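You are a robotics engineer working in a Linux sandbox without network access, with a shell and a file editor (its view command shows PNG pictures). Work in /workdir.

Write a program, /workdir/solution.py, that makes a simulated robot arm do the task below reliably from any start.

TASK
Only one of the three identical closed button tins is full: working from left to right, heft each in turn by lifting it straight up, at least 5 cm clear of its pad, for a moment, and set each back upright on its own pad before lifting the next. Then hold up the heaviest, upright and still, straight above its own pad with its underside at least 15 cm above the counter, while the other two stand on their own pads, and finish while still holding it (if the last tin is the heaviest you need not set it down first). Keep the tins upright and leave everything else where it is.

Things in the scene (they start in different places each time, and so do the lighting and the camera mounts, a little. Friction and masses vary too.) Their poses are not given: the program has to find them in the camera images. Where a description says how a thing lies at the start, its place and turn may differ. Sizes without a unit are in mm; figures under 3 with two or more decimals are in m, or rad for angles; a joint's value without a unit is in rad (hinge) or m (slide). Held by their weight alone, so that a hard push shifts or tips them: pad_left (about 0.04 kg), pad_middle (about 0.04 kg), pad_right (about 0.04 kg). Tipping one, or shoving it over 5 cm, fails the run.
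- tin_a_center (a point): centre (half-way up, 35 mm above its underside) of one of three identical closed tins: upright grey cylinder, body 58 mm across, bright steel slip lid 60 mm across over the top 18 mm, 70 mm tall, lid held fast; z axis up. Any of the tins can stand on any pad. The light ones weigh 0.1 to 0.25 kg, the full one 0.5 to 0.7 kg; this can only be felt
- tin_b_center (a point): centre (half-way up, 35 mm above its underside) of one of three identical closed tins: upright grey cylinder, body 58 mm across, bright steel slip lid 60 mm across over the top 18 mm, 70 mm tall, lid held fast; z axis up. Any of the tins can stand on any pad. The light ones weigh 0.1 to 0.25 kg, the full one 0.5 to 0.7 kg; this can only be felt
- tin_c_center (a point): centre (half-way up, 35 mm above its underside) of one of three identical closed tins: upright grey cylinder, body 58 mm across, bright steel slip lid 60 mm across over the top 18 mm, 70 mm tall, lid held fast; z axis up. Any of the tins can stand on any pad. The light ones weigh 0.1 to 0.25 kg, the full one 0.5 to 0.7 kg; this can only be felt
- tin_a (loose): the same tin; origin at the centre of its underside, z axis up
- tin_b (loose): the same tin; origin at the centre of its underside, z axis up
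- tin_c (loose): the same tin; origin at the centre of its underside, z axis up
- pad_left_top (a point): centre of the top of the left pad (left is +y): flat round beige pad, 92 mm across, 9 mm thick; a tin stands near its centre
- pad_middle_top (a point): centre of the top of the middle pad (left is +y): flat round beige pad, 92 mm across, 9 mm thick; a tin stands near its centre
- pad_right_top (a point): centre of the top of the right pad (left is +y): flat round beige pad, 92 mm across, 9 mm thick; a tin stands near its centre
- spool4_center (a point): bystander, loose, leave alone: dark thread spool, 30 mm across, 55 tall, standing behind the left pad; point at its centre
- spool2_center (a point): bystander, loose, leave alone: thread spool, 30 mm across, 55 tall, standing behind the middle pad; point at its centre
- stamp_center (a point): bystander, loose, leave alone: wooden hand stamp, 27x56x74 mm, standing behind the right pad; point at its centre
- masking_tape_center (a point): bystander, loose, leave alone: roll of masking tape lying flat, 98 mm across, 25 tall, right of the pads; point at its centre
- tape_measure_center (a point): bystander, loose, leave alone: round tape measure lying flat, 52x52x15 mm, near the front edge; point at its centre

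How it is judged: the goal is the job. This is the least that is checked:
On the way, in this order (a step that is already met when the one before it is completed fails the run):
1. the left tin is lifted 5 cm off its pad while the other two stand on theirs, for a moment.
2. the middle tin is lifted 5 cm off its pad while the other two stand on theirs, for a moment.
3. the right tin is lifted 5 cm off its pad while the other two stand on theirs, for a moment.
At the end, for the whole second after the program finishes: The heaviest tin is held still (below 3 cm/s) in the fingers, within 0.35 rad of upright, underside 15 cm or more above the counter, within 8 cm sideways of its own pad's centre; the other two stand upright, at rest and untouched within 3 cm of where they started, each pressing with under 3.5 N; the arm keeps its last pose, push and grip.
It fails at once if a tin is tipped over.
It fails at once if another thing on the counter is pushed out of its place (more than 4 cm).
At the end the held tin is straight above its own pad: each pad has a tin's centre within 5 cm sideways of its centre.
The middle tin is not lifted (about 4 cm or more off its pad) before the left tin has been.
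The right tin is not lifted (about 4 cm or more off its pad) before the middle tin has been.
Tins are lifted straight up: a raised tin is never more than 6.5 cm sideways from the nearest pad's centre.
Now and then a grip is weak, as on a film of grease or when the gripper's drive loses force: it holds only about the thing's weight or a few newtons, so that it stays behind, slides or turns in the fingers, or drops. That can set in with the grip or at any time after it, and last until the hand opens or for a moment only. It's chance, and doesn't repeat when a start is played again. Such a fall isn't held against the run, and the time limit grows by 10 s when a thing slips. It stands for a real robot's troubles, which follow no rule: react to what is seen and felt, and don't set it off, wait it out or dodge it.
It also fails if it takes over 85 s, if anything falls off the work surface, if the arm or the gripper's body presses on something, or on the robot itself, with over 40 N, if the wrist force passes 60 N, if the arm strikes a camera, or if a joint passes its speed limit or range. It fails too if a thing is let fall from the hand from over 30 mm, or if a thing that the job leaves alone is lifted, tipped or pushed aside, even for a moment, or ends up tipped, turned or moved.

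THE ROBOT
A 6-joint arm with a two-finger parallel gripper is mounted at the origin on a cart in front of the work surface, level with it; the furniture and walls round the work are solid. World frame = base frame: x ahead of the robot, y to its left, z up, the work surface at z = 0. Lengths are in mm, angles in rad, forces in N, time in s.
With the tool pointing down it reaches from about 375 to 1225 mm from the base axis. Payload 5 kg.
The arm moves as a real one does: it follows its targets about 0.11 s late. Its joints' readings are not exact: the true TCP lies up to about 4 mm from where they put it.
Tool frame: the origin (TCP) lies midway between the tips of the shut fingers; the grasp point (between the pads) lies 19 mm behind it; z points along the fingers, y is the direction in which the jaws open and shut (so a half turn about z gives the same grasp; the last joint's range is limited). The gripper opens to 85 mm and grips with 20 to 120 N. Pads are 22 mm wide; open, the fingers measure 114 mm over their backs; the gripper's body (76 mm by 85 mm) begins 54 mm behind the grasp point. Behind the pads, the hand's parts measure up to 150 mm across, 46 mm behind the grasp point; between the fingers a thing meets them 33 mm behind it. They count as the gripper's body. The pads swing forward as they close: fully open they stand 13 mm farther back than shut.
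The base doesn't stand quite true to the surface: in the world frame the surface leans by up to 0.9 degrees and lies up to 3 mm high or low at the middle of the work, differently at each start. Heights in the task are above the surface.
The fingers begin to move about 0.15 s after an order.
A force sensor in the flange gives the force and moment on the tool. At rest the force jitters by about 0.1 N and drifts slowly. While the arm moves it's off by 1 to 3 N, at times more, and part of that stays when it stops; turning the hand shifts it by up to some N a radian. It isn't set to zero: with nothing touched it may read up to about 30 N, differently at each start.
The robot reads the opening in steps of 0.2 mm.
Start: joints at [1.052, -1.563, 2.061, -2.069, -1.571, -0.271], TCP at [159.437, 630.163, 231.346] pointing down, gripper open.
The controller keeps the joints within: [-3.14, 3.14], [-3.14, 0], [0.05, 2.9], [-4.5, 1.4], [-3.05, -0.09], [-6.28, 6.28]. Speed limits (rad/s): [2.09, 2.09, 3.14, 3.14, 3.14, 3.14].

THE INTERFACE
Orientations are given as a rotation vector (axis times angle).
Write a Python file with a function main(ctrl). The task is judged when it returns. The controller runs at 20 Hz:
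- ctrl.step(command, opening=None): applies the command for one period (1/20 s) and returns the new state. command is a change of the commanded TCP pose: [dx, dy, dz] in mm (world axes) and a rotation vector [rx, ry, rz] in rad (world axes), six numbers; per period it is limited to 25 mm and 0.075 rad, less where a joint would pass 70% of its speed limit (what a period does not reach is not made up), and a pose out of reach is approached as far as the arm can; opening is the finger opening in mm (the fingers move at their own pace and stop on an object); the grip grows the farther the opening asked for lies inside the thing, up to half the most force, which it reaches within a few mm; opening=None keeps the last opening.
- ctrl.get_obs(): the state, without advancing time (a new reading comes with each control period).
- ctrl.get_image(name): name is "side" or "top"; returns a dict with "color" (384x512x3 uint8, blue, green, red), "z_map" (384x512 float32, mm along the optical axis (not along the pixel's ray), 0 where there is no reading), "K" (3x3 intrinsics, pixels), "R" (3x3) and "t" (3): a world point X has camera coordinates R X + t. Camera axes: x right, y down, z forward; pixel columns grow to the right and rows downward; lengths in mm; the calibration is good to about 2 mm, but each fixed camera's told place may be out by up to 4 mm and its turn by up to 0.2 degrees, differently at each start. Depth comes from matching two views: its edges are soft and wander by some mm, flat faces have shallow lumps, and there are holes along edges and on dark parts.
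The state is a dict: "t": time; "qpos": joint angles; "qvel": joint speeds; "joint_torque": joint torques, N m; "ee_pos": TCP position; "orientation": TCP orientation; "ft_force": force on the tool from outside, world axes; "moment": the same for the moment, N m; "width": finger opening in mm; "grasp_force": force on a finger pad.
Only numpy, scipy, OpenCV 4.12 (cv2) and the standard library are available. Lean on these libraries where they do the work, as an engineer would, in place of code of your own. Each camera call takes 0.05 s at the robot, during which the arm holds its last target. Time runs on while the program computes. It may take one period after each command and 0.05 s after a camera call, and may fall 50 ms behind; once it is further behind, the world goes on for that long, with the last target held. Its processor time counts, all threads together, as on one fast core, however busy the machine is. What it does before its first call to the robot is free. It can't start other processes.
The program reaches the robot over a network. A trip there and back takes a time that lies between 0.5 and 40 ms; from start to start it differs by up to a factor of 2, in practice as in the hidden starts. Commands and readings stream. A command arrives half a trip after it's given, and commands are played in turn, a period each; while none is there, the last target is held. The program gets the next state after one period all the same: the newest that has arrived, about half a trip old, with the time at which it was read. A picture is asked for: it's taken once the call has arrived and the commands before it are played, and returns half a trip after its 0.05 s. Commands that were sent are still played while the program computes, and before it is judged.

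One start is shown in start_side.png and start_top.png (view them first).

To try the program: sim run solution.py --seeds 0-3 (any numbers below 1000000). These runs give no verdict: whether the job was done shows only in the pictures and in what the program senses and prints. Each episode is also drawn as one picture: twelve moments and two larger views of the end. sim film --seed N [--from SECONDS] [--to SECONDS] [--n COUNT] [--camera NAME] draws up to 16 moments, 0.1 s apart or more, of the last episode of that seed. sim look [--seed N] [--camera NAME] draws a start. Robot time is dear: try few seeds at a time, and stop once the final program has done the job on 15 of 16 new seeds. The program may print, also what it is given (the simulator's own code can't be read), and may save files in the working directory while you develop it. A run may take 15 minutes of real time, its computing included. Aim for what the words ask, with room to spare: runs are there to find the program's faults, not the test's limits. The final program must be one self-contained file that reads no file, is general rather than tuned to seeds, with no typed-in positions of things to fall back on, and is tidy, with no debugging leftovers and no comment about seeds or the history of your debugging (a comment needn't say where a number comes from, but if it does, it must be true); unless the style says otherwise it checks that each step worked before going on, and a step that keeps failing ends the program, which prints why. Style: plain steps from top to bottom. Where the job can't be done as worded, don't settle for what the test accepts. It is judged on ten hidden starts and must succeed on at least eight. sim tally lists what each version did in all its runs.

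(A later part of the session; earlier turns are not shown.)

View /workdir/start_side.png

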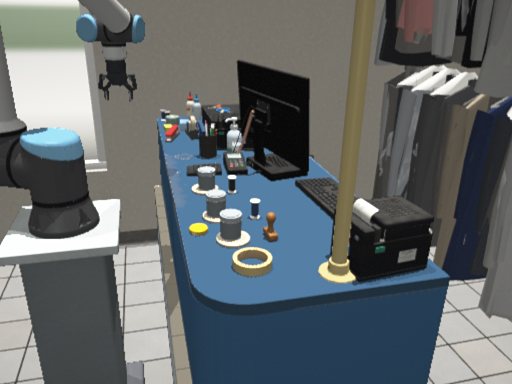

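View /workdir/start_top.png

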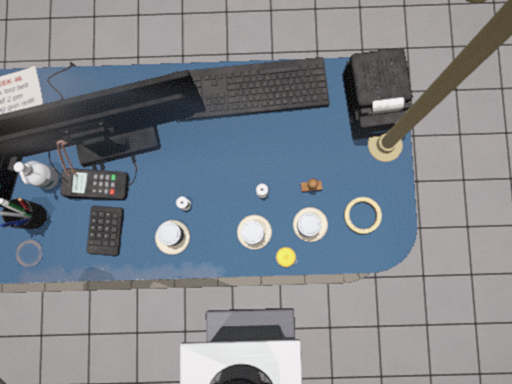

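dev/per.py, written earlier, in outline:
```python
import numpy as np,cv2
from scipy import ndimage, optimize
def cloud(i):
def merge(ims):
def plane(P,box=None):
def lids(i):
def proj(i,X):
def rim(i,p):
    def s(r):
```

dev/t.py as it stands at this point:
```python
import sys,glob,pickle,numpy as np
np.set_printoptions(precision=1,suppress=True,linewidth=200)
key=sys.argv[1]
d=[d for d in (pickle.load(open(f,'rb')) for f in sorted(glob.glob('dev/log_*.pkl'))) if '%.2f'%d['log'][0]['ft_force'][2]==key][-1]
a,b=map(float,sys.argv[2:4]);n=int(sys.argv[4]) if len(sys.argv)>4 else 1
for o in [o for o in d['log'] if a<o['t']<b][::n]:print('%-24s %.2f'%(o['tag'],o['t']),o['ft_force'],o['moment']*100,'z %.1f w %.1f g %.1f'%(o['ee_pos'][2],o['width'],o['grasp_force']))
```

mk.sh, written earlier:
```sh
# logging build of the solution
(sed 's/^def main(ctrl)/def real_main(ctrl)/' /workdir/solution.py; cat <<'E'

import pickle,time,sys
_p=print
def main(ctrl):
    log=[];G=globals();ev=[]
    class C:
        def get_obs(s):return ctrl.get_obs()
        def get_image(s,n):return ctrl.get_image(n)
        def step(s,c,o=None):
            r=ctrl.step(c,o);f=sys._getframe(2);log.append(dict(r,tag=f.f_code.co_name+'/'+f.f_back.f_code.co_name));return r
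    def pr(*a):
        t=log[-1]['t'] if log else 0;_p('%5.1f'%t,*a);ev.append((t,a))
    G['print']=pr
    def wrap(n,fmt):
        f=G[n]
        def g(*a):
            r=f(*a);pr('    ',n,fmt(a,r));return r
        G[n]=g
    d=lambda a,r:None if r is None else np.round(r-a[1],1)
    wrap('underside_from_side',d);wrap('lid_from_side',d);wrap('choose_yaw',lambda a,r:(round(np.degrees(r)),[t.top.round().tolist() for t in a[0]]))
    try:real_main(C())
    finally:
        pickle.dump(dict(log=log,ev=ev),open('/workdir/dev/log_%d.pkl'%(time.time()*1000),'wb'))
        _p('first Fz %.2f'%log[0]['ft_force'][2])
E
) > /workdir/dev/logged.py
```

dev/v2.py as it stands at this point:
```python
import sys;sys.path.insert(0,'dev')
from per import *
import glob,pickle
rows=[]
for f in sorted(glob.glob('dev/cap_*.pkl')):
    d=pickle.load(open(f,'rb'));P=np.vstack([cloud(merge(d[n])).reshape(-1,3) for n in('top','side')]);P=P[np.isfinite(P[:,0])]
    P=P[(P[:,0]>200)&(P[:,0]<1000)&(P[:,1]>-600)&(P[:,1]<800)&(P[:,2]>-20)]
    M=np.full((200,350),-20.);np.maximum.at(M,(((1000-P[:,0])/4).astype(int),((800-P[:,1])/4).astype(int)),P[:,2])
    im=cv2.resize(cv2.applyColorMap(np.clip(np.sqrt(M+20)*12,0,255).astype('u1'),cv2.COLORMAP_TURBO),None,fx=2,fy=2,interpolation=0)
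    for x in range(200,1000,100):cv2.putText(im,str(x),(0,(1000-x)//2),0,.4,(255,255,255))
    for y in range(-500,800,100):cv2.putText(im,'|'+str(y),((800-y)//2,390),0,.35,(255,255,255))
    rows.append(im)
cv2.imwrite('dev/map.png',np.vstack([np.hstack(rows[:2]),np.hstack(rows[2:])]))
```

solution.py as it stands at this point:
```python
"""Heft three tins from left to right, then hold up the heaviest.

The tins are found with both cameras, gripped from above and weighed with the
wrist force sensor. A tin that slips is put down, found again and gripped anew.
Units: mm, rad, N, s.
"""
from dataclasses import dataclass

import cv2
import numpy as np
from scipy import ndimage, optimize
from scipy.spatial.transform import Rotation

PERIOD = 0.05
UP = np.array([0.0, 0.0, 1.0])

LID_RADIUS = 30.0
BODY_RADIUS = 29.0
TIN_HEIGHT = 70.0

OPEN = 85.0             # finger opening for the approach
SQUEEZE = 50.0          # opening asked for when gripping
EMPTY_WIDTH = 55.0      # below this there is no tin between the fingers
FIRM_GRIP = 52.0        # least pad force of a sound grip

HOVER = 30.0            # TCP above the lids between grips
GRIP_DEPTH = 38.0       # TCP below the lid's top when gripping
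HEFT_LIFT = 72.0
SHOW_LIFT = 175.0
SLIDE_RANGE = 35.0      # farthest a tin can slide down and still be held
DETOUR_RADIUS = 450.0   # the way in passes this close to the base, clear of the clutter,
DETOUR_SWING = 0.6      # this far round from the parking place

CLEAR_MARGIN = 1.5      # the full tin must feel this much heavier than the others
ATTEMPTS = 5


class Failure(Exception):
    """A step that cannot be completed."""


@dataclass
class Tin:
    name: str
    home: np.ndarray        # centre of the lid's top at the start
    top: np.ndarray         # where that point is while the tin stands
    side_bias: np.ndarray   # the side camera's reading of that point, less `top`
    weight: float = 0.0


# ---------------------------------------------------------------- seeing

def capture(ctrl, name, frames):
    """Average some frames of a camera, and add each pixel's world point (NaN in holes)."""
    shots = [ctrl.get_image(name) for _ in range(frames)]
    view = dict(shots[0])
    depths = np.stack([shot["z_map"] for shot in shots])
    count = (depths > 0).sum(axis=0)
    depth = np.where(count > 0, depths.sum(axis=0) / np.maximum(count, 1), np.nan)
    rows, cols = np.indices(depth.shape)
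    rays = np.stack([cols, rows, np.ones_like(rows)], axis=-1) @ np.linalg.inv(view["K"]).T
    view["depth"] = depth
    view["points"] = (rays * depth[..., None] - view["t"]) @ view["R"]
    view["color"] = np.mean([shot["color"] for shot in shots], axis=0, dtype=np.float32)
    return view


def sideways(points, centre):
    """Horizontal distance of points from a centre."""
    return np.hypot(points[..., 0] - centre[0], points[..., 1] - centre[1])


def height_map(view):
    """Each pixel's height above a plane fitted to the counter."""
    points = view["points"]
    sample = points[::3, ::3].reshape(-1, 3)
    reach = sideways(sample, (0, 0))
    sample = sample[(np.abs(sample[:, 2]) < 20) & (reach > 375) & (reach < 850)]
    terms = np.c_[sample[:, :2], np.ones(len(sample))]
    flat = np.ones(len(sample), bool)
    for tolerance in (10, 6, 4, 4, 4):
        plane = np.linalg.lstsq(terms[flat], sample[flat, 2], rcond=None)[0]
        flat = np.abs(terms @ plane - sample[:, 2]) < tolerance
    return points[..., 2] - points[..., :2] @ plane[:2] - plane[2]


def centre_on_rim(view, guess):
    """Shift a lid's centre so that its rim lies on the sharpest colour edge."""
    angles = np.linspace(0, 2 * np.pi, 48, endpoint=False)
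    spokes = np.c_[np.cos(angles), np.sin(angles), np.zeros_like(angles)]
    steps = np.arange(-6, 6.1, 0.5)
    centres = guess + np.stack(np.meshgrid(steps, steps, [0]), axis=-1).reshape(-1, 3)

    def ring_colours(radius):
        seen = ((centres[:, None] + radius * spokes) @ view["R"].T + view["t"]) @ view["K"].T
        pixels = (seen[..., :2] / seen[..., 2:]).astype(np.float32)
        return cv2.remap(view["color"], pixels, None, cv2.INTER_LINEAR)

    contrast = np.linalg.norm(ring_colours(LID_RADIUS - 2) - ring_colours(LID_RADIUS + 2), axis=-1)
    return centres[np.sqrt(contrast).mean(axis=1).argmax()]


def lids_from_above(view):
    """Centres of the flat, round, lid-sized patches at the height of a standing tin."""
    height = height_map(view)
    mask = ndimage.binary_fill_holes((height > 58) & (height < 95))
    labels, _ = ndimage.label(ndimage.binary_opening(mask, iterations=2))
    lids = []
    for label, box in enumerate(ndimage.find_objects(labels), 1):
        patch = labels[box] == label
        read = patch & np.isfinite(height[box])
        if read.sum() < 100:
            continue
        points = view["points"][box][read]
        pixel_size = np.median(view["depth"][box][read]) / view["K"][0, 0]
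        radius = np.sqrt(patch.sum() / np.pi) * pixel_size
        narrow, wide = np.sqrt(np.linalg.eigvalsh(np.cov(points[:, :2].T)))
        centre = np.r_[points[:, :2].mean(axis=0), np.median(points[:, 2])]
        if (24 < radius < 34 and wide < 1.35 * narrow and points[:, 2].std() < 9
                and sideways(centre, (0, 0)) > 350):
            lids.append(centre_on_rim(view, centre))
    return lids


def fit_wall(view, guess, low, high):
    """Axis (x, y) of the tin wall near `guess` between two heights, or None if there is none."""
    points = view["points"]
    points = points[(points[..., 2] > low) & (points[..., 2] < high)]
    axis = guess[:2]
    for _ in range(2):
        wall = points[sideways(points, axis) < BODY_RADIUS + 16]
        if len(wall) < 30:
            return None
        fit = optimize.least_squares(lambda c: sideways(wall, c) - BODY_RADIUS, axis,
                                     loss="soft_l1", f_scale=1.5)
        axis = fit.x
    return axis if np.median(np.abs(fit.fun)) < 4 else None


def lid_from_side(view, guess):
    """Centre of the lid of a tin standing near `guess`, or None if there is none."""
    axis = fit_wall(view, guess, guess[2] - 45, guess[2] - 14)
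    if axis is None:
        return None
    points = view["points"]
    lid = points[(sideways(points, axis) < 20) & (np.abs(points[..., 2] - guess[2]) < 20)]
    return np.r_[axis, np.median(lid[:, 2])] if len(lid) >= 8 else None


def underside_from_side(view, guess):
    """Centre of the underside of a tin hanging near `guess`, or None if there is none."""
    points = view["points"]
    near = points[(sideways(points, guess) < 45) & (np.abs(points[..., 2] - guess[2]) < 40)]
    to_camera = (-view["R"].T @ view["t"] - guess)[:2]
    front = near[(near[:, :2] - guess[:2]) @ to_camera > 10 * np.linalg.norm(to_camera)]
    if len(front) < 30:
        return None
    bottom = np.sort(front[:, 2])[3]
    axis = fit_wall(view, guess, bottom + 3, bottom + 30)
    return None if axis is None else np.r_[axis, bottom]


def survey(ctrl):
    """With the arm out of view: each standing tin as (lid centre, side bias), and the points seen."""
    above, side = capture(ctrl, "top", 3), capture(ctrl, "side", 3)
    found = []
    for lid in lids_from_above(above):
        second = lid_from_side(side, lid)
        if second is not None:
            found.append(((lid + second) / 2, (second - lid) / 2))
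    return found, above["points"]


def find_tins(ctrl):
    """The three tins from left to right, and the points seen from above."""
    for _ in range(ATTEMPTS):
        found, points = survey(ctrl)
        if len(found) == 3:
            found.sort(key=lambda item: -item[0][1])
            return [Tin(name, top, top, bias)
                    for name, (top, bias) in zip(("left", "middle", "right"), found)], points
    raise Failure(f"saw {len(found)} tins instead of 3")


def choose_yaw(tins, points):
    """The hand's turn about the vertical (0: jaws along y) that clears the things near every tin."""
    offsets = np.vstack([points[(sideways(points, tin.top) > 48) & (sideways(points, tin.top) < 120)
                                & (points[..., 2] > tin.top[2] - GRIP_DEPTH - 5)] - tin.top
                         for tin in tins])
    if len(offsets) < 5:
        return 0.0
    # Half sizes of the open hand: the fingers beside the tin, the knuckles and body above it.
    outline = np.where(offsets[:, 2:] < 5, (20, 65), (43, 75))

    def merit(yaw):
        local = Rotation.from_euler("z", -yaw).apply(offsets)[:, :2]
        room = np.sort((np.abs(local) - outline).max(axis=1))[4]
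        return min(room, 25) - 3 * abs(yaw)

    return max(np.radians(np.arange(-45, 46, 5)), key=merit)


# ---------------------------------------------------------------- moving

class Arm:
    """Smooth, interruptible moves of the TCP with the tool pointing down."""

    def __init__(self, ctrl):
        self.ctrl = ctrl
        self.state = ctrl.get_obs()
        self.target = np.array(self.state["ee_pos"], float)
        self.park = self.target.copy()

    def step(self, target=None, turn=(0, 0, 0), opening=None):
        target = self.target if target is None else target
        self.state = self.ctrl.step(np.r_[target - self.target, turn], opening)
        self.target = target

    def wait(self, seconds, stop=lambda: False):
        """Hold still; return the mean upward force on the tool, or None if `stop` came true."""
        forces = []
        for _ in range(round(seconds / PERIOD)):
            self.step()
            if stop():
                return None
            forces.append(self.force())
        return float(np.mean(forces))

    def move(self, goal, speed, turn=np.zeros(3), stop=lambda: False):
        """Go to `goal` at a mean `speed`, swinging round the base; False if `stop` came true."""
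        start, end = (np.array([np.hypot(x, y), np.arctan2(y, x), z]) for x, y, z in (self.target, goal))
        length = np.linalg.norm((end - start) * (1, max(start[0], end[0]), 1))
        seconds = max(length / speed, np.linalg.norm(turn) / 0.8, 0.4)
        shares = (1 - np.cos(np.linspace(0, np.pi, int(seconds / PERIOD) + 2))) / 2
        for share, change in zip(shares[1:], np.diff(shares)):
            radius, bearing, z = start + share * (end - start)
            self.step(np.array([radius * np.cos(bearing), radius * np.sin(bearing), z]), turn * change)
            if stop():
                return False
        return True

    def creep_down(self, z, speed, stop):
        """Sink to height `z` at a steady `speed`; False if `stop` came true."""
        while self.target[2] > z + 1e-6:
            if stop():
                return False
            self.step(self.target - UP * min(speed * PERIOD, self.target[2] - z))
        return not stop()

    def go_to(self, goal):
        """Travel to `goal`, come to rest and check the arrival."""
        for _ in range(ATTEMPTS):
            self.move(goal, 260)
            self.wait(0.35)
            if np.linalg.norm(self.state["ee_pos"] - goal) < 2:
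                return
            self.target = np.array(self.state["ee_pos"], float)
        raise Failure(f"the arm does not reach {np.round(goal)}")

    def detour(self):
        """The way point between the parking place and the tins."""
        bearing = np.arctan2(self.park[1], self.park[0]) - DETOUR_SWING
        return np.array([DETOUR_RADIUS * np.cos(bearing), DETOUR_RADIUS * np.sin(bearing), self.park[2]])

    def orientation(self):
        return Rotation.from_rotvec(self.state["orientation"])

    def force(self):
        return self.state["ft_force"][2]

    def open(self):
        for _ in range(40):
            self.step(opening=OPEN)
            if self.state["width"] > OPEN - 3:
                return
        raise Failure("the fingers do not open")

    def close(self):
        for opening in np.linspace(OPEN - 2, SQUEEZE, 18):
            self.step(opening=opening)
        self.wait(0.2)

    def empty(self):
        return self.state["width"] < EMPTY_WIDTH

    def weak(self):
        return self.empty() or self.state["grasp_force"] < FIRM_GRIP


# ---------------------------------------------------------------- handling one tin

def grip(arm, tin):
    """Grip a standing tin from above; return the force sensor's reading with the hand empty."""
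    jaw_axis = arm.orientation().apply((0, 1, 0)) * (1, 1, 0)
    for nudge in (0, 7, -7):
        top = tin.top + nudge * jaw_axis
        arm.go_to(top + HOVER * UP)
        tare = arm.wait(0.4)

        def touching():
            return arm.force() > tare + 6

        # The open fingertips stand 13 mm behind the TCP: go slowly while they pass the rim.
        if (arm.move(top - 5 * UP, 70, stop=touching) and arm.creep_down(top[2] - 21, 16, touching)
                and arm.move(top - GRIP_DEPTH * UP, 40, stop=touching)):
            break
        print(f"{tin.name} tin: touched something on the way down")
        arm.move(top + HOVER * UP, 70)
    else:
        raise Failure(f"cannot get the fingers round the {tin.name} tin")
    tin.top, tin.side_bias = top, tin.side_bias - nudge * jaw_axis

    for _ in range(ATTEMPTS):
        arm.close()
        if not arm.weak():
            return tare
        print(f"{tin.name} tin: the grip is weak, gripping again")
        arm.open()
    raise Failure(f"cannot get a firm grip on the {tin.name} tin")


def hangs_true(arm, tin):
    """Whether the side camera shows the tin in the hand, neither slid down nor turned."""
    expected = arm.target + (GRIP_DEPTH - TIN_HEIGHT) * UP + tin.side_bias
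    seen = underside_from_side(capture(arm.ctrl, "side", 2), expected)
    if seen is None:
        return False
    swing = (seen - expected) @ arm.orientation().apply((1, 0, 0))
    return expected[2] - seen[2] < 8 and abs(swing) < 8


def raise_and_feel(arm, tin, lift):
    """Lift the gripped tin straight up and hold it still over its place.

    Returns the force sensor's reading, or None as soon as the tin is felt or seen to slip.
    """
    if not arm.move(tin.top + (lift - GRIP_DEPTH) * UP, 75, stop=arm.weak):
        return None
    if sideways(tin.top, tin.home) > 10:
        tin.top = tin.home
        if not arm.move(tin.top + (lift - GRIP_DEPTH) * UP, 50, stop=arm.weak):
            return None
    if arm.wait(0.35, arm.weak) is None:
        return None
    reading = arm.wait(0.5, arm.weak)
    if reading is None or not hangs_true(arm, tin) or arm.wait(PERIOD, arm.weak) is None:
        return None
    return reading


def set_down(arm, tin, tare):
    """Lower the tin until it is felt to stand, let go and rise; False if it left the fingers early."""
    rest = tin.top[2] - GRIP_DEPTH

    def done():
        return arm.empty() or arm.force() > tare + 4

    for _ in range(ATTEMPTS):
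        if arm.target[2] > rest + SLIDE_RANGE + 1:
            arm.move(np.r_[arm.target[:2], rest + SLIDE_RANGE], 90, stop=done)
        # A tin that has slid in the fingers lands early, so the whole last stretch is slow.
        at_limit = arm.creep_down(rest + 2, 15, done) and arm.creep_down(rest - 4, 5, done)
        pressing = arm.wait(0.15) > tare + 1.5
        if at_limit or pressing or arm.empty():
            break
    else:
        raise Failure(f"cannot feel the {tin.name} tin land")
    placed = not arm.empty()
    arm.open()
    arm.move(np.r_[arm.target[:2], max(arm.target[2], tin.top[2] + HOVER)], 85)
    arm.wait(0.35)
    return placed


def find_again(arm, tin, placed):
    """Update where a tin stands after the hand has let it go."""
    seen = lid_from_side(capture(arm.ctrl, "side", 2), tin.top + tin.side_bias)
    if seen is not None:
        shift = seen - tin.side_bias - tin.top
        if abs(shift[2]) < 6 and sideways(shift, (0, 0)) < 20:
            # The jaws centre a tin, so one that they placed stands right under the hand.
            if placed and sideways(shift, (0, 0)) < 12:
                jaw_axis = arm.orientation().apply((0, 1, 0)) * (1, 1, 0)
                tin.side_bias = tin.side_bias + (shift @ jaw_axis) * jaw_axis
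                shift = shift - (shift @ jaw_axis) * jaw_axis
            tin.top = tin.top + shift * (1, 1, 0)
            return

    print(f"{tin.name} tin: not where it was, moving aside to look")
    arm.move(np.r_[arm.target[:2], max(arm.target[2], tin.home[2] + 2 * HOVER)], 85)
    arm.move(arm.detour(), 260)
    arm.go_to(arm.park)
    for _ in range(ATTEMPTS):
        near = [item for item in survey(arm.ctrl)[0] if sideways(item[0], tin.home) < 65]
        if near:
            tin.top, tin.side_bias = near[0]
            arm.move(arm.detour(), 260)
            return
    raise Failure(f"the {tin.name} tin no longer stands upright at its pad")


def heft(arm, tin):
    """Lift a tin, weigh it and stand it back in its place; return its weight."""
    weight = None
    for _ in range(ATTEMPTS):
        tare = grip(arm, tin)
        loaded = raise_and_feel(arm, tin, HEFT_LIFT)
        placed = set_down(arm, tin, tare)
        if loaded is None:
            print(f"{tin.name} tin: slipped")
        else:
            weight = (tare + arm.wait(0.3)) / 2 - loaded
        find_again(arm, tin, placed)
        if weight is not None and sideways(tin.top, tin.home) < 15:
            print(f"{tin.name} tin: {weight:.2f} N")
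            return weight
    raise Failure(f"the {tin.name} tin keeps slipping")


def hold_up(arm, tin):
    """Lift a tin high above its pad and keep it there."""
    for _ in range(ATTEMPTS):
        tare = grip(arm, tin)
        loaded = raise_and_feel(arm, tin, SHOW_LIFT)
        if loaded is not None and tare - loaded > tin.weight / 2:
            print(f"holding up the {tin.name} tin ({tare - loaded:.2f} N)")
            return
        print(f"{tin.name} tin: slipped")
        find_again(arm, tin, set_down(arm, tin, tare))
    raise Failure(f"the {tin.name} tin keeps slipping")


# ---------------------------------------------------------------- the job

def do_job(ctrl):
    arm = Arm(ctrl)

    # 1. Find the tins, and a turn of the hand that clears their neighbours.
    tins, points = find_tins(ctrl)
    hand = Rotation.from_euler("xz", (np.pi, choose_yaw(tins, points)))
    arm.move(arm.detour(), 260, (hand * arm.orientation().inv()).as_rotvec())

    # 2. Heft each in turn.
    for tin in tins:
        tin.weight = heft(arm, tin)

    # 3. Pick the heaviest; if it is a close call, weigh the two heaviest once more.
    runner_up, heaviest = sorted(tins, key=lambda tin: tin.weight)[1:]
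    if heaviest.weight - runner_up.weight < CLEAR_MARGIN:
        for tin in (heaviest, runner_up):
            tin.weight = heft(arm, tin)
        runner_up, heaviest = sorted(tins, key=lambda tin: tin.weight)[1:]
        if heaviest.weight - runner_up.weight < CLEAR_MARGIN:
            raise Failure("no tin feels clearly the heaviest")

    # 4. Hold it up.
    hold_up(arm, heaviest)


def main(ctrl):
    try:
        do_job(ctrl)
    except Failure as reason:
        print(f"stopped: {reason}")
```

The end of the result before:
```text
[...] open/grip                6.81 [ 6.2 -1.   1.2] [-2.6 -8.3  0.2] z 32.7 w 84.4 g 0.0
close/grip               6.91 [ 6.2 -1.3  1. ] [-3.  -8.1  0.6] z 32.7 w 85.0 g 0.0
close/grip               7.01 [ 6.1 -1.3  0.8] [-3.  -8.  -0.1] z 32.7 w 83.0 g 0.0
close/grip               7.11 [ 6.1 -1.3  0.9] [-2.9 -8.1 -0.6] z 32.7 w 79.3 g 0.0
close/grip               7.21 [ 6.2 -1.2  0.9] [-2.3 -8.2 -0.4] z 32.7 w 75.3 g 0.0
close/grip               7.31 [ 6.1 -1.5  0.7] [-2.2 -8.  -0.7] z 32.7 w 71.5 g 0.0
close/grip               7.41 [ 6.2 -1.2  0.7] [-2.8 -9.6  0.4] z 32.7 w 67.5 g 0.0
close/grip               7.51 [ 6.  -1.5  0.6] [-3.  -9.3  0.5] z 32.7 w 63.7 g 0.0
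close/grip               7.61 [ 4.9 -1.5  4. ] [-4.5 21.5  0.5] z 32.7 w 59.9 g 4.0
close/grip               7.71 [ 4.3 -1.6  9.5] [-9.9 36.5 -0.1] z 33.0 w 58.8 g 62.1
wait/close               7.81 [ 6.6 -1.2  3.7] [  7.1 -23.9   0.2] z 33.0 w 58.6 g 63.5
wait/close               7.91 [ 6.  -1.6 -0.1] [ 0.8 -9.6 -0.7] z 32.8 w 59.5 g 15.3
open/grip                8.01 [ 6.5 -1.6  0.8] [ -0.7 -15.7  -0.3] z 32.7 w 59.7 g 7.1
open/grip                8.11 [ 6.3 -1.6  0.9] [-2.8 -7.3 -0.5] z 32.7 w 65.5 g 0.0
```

```bash
cd /workdir; python3 - <<'E'
s=open('/workdir/solution.py').read()
s=s.replace('''    reading = arm.wait(0.5, arm.weak)
    if reading is None or not hangs_true(arm, tin) or arm.wait(PERIOD, arm.weak) is None:
''','''    settled_grip = arm.state["grasp_force"]

    def sliding():
        # The pad force changes as the tin moves along the pads.
        return arm.weak() or abs(arm.state["grasp_force"] - settled_grip) > 0.7

    reading = arm.wait(0.5, sliding)
    if reading is None or not hangs_true(arm, tin) or arm.wait(2 * PERIOD, sliding) is None:
''')
s=s.replace('''        if arm.target[2] > rest + SLIDE_RANGE + 1:
            arm.move(np.r_[arm.target[:2], rest + SLIDE_RANGE], 90, stop=done)
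        # A tin that has slid in the fingers lands early, so the whole last stretch is slow.
        at_limit = arm.creep_down(rest + 2, 15, done) and arm.creep_down(rest - 4, 5, done)
''','''        # A tin that has slid in the fingers lands early, so the whole last stretch is slow.
        low = (arm.target[2] < rest + SLIDE_RANGE + 1
               or arm.move(np.r_[arm.target[:2], rest + SLIDE_RANGE], 90, stop=done))
        at_limit = low and arm.creep_down(rest + 2, 15, done) and arm.creep_down(rest - 4, 5, done)
''')
s=s.replace('ATTEMPTS = 5','ATTEMPTS = 8')
open('/workdir/solution.py','w').write(s)
E
cat > dev/h.py <<'E'
import sys;sys.path.insert(0,'dev')
from per import *
import glob,pickle
fs=sorted(glob.glob('dev/cap_*.pkl'))
for k in (6,11):
    d=pickle.load(open(fs[k],'rb'));print(k,d['obs']['ft_force']);t=merge(d['top']);P=cloud(t).reshape(-1,3)
    for x in lids(t)[0]:
        if x[1]<70 and x[0][0]>590:
            dd=np.hypot(*(P[:,:2]-x[0][:2]).T);print(x[0].round(),[(z,int(np.sort(np.r_[dd[(P[:,2]>z)&(P[:,2]<z+100)],[999]*9])[5])) for z in range(100,900,100)])
E
python3 dev/h.py; sh dev/mk.sh; sim run dev/logged.py --seeds 10-12 | grep -v lid_from
```

```text
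6 [-14.78578913  -1.36149474  -4.40071965]
[ 599. -229.   79.] [(100, 130), (200, 175), (300, 178), (400, 177), (500, 177), (600, 178), (700, 132), (800, 108)]
11 [-9.69248984  6.26321528 -7.50624601]
[627. 126.  72.] [(100, 89), (200, 84), (300, 91), (400, 520), (500, 520), (600, 519), (700, 456), (800, 440)]
seed 10: ran (61.02 s)
  peaks (forces smoothed over 0.04 s; joint_speed as a share of its limit): {'wrist_N': 30.05, 'joint_speed': 0.37}
  printed:
      0.0      choose_yaw (0, [[385.0, 231.0, 83.0], [473.0, 29.0, 80.0], [537.0, -96.0, 79.0]])
      8.3      underside_from_side [-3.5  4.3  2.1]
     13.6 left tin: 6.15 N
     18.4 middle tin: the grip is weak, gripping again
     19.9 middle tin: the grip is weak, gripping again
     23.2      underside_from_side [0.  4.2 5.9]
     28.4 middle tin: 1.63 N
     34.8      underside_from_side [-1.   5.7  2.5]
     40.1 right tin: 1.23 N
     47.2 left tin: slipped
     59.5      underside_from_side [ 0.9 -0.1  0.6]
     59.7 holding up the left tin (6.04 N)
    first Fz 12.37
seed 11: ran (47.87 s)
  peaks (forces smoothed over 0.04 s; joint_speed as a share of its limit): {'wrist_N': 13.8, 'joint_speed': 0.3}
  printed:
      0.0      choose_yaw (-10, [[631.0, 124.0, 74.0], [544.0, -36.0, 76.0], [506.0, -289.0, 77.0]])
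      9.5      underside_from_side [-2.5 -0.5  2.5]
     14.8 left tin: 1.70 N
     21.4      underside_from_side [ 0.2 -0.2  2.6]
     26.6 middle tin: 1.56 N
     33.5      underside_from_side [ 0.4  2.  -5.5]
     38.8 right tin: 5.45 N
     46.4      underside_from_side [ 1.5  0.7 -0.3]
     46.6 holding up the right tin (5.51 N)
    first Fz -7.64
seed 12: ran (47.16 s)
  peaks (forces smoothed over 0.04 s; joint_speed as a share of its limit): {'wrist_N': 12.67, 'joint_speed': 0.33}
  printed:
      0.0      choose_yaw (0, [[578.0, 155.0, 77.0], [492.0, -26.0, 78.0], [577.0, -175.0, 79.0]])
      9.0      underside_from_side [-0.1  5.4  5.5]
     14.3 left tin: 2.35 N
     21.0      underside_from_side [0.9 5.3 2.6]
     26.2 middle tin: 2.15 N
     32.8      underside_from_side [0.7 5.3 1.9]
     38.0 right tin: 5.53 N
     45.7      underside_from_side [ 0.8 -0.2  3.8]
     45.9 holding up the right tin (6.67 N)
    first Fz -4.17
seed 10 drawn, picture: /workdir/pics/film_30_10.png
seed 11 drawn, picture: /workdir/pics/film_30_11.png
seed 12 drawn, picture: /workdir/pics/film_30_12.png
3 run
```

```bash
cd /workdir; sed -i 's/seen\[2\] < 8 and abs(swing) < 8/seen[2] < 11 and abs(swing) < 8/' solution.py; sh dev/mk.sh
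python3 - <<'E'
s=open('/workdir/dev/logged.py').read()
s=s.replace("            r=ctrl.step(c,o);","""            if log and log[-1]['width']<60 and log[-1]['ee_pos'][2]>(95,185,1e9)[N[0]]:
                N[0]+=1;pr('TEST DROP')
                for _ in range(5):ctrl.step(np.zeros(6),66)
                for _ in range(4):ctrl.step(np.zeros(6),50)
            r=ctrl.step(c,o);""").replace("log=[];G","N=[0];log=[];G")
s=s.replace("    try:real_main","""    lf=G['lid_from_side'];K=[0]
    def lf2(*a):
        if N[0]==2 and not K[0]:K[0]=1;return None
        return lf(*a)
    G['lid_from_side']=lf2
    try:real_main""")
open('/workdir/dev/drop.py','w').write(s)
E
sim run dev/drop.py --seeds 11-12; python3 dev/t.py 12.37 46.6 52.5 3
```

```text
seed 11: ran (18.43 s)
  peaks (forces smoothed over 0.04 s; joint_speed as a share of its limit): {'wrist_N': 7.49, 'joint_speed': 0.32}
  printed:
      0.0      lid_from_side [ 5.  -0.9  4.5]
      0.0      lid_from_side [ 3.8 -1.3  4.7]
      0.0      lid_from_side [4.4 0.2 8.6]
      0.0      choose_yaw (-10, [[631.0, 124.0, 74.0], [544.0, -36.0, 76.0], [506.0, -289.0, 77.0]])
      8.5 TEST DROP
     10.4 left tin: slipped
     10.4      lid_from_side None
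     10.4 left tin: not where it was, moving aside to look
     14.6      lid_from_side [ 1.5 -0.8  5.3]
     14.6      lid_from_side [ 4.8 -0.   8.3]
     14.6      lid_from_side [ 3.3 -1.3  4.6]
     14.6      lid_from_side [ 5.4 -0.1  7.7]
     14.6      lid_from_side [ 3.5 -1.1  5.1]
     14.6      lid_from_side [ 5.  -0.1  7.6]
     14.6      lid_from_side [ 2.5 -0.   5.1]
     14.6      lid_from_side [4.  0.4 8.2]
     14.6      lid_from_side [2.9 0.2 5.4]
     14.6      lid_from_side [5.3 0.5 7.5]
     14.6      lid_from_side [ 2.3 -0.1  5.6]
     14.6      lid_from_side [ 4.9 -0.5  8. ]
     14.6      lid_from_side [ 2.8 -0.2  5.5]
     14.6      lid_from_side [4.4 0.6 8.6]
     14.6      lid_from_side [ 3.5 -1.   5.2]
     14.6      lid_from_side [ 5.2 -0.2  7.9]
     14.6 stopped: the left tin no longer stands upright at its pad
    first Fz -7.64
seed 12: ran (17.62 s)
  peaks (forces smoothed over 0.04 s; joint_speed as a share of its limit): {'wrist_N': 8.57, 'joint_speed': 0.32}
  printed:
      0.0      lid_from_side [-6.7  1.9 -1.4]
      0.0      lid_from_side [-3.8  0.4 -2.4]
      0.0      lid_from_side [-4.6 -0.5 -5.5]
      0.0      choose_yaw (0, [[578.0, 155.0, 77.0], [492.0, -26.0, 78.0], [577.0, -175.0, 79.0]])
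      8.0 TEST DROP
      9.9 left tin: slipped
      9.9      lid_from_side None
      9.9 left tin: not where it was, moving aside to look
     13.8      lid_from_side [-4.   1.1 -2.2]
     13.8      lid_from_side [-5.2 -0.7 -5.6]
     13.8      lid_from_side [-4.5  0.1 -2.8]
     13.8      lid_from_side [-4.9 -1.8 -5.1]
     13.8      lid_from_side [-3.1 -0.  -2.5]
     13.8      lid_from_side [-5.  -1.1 -4.6]
     13.8      lid_from_side [-4.1  0.1 -2.1]
     13.8      lid_from_side [-6.2 -1.2 -6.1]
     13.8      lid_from_side [-4.1  0.9 -1.8]
     13.8      lid_from_side [-5.7 -0.9 -5.6]
     13.8      lid_from_side [-4.   0.3 -2. ]
     13.8      lid_from_side [-6.3 -0.4 -5.2]
     13.8      lid_from_side [-4.5 -0.  -1.8]
     13.8      lid_from_side [-5.6  0.  -4.5]
     13.8      lid_from_side [-4.2 -0.  -2.1]
     13.8      lid_from_side [-5.3 -0.9 -4.7]
     13.8 stopped: the left tin no longer stands upright at its pad
    first Fz -4.17
seed 11 drawn, picture: /workdir/pics/film_32_11.png
seed 12 drawn, picture: /workdir/pics/film_32_12.png
2 run
move/raise_and_feel      46.61 [ 6.1 22.9  6.6] [-79.5  43.3 -38. ] z 89.6 w 58.6 g 65.3
move/raise_and_feel      46.76 [ 5.6 22.1  6.6] [-78.   41.7 -38.6] z 105.6 w 58.6 g 65.3
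move/raise_and_feel      46.91 [ 5.9 22.4  7. ] [-78.9  43.2 -38.2] z 122.7 w 58.6 g 65.3
move/raise_and_feel      47.06 [ 5.9 22.2  6.2] [-78.7  42.9 -37.5] z 140.2 w 58.6 g 65.3
move/raise_and_feel      47.21 [ 5.9 22.9  8.9] [-75.2  41.5 -37.5] z 157.3 w 58.8 g 48.0
move/set_down            47.36 [ 5.4 22.7  8.4] [-77.3  40.  -38.9] z 167.0 w 58.4 g 71.4
move/set_down            47.51 [ 5.6 22.2  9.3] [-81.4  45.2 -38.2] z 159.9 w 58.4 g 71.4
move/set_down            47.66 [ 5.1 22.7  8.7] [-81.6  45.6 -38.3] z 144.4 w 58.4 g 71.4
move/set_down            47.81 [ 4.7 23.1  7.7] [-81.1  44.4 -39.4] z 124.5 w 58.4 g 71.4
move/set_down            47.96 [ 5.2 21.8  7.2] [-80.9  43.2 -38.5] z 104.4 w 58.4 g 71.4
move/set_down            48.11 [ 6.  22.2  6.2] [-78.   42.8 -36.8] z 88.7 w 58.4 g 71.4
creep_down/set_down      48.26 [ 5.7 23.   7.8] [-83.5  47.2 -39.7] z 80.6 w 58.4 g 71.4
creep_down/set_down      48.41 [ 4.9 22.8  7.4] [-80.5  43.2 -39.3] z 78.0 w 58.4 g 71.4
creep_down/set_down      48.56 [ 5.3 22.8  7.5] [-79.3  42.9 -38.3] z 75.7 w 58.4 g 71.4
creep_down/set_down      48.71 [ 5.6 21.8  7. ] [-79.5  43.9 -37. ] z 73.5 w 58.4 g 71.4
creep_down/set_down      48.86 [ 5.5 22.6  6.9] [-79.4  43.5 -38.2] z 71.2 w 58.4 g 71.4
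creep_down/set_down      49.01 [ 5.9 23.   7.3] [-81.8  43.4 -39.3] z 69.0 w 58.4 g 71.4
creep_down/set_down      49.16 [ 5.1 22.4  7.3] [-79.9  43.  -39. ] z 66.7 w 58.4 g 71.4
creep_down/set_down      49.31 [ 5.3 22.4  7.5] [-81.   43.6 -38.7] z 64.5 w 58.4 g 71.4
creep_down/set_down      49.46 [ 5.8 22.7  7.4] [-80.7  45.5 -36.8] z 62.2 w 58.4 g 71.4
creep_down/set_down      49.61 [ 6.1 22.5  7.5] [-80.6  45.3 -37. ] z 60.0 w 58.4 g 71.4
creep_down/set_down      49.76 [ 5.7 22.9  7.8] [-81.4  44.8 -38.7] z 57.7 w 58.4 g 71.4
creep_down/set_down      49.91 [ 5.7 23.   7.5] [-80.4  43.5 -39.3] z 55.5 w 58.4 g 71.4
creep_down/set_down      50.06 [ 5.9 22.9  7.2] [-79.4  43.4 -37.3] z 53.2 w 58.4 g 71.4
creep_down/set_down      50.21 [ 4.2 22.5  9.1] [-81.9  66.7 -37.9] z 51.0 w 58.4 g 71.6
wait/set_down            50.36 [-0.1 20.7 40.8] [-93.5 169.9 -39.9] z 50.2 w 58.4 g 74.4
open/set_down            50.51 [-0.7 21.3 42.1] [-99.9 181.1 -40.9] z 50.2 w 58.4 g 74.4
open/set_down            50.66 [ 5.4 22.7 13. ] [-81.5  44.4 -38. ] z 49.2 w 71.0 g 0.0
move/set_down            50.81 [ 6.  22.2 12.6] [-80.7  41.8 -36.8] z 49.0 w 85.0 g 0.0
move/set_down            50.96 [ 5.4 22.3 11.2] [-78.   39.4 -38.2] z 51.9 w 85.0 g 0.0
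move/set_down            51.11 [ 5.6 22.8 11.8] [-80.   40.1 -38. ] z 63.2 w 85.0 g 0.0
move/set_down            51.26 [ 5.7 21.8 12.3] [-78.   39.3 -38. ] z 80.4 w 85.0 g 0.0
move/set_down            51.41 [ 5.9 22.6 13. ] [-79.6  40.4 -37.6] z 97.8 w 85.0 g 0.0
move/set_down            51.56 [ 5.5 22.7 13.1] [-79.7  40.8 -38.1] z 109.5 w 85.0 g 0.0
wait/set_down            51.71 [ 5.2 22.5 12.5] [-79.6  39.3 -39. ] z 112.6 w 85.0 g 0.0
wait/set_down            51.86 [ 5.2 22.6 12.6] [-79.5  39.9 -39.3] z 112.8 w 85.0 g 0.0
move/go_to               52.12 [ 5.3 22.4 12.6] [-79.9  40.9 -39. ] z 112.8 w 85.0 g 0.0
move/go_to               52.27 [ 5.7 22.2 12.3] [-79.7  39.6 -38.6] z 112.8 w 85.0 g 0.0
move/go_to               52.42 [ 5.5 22.2 12.7] [-78.   40.  -36.9] z 112.8 w 85.0 g 0.0
```

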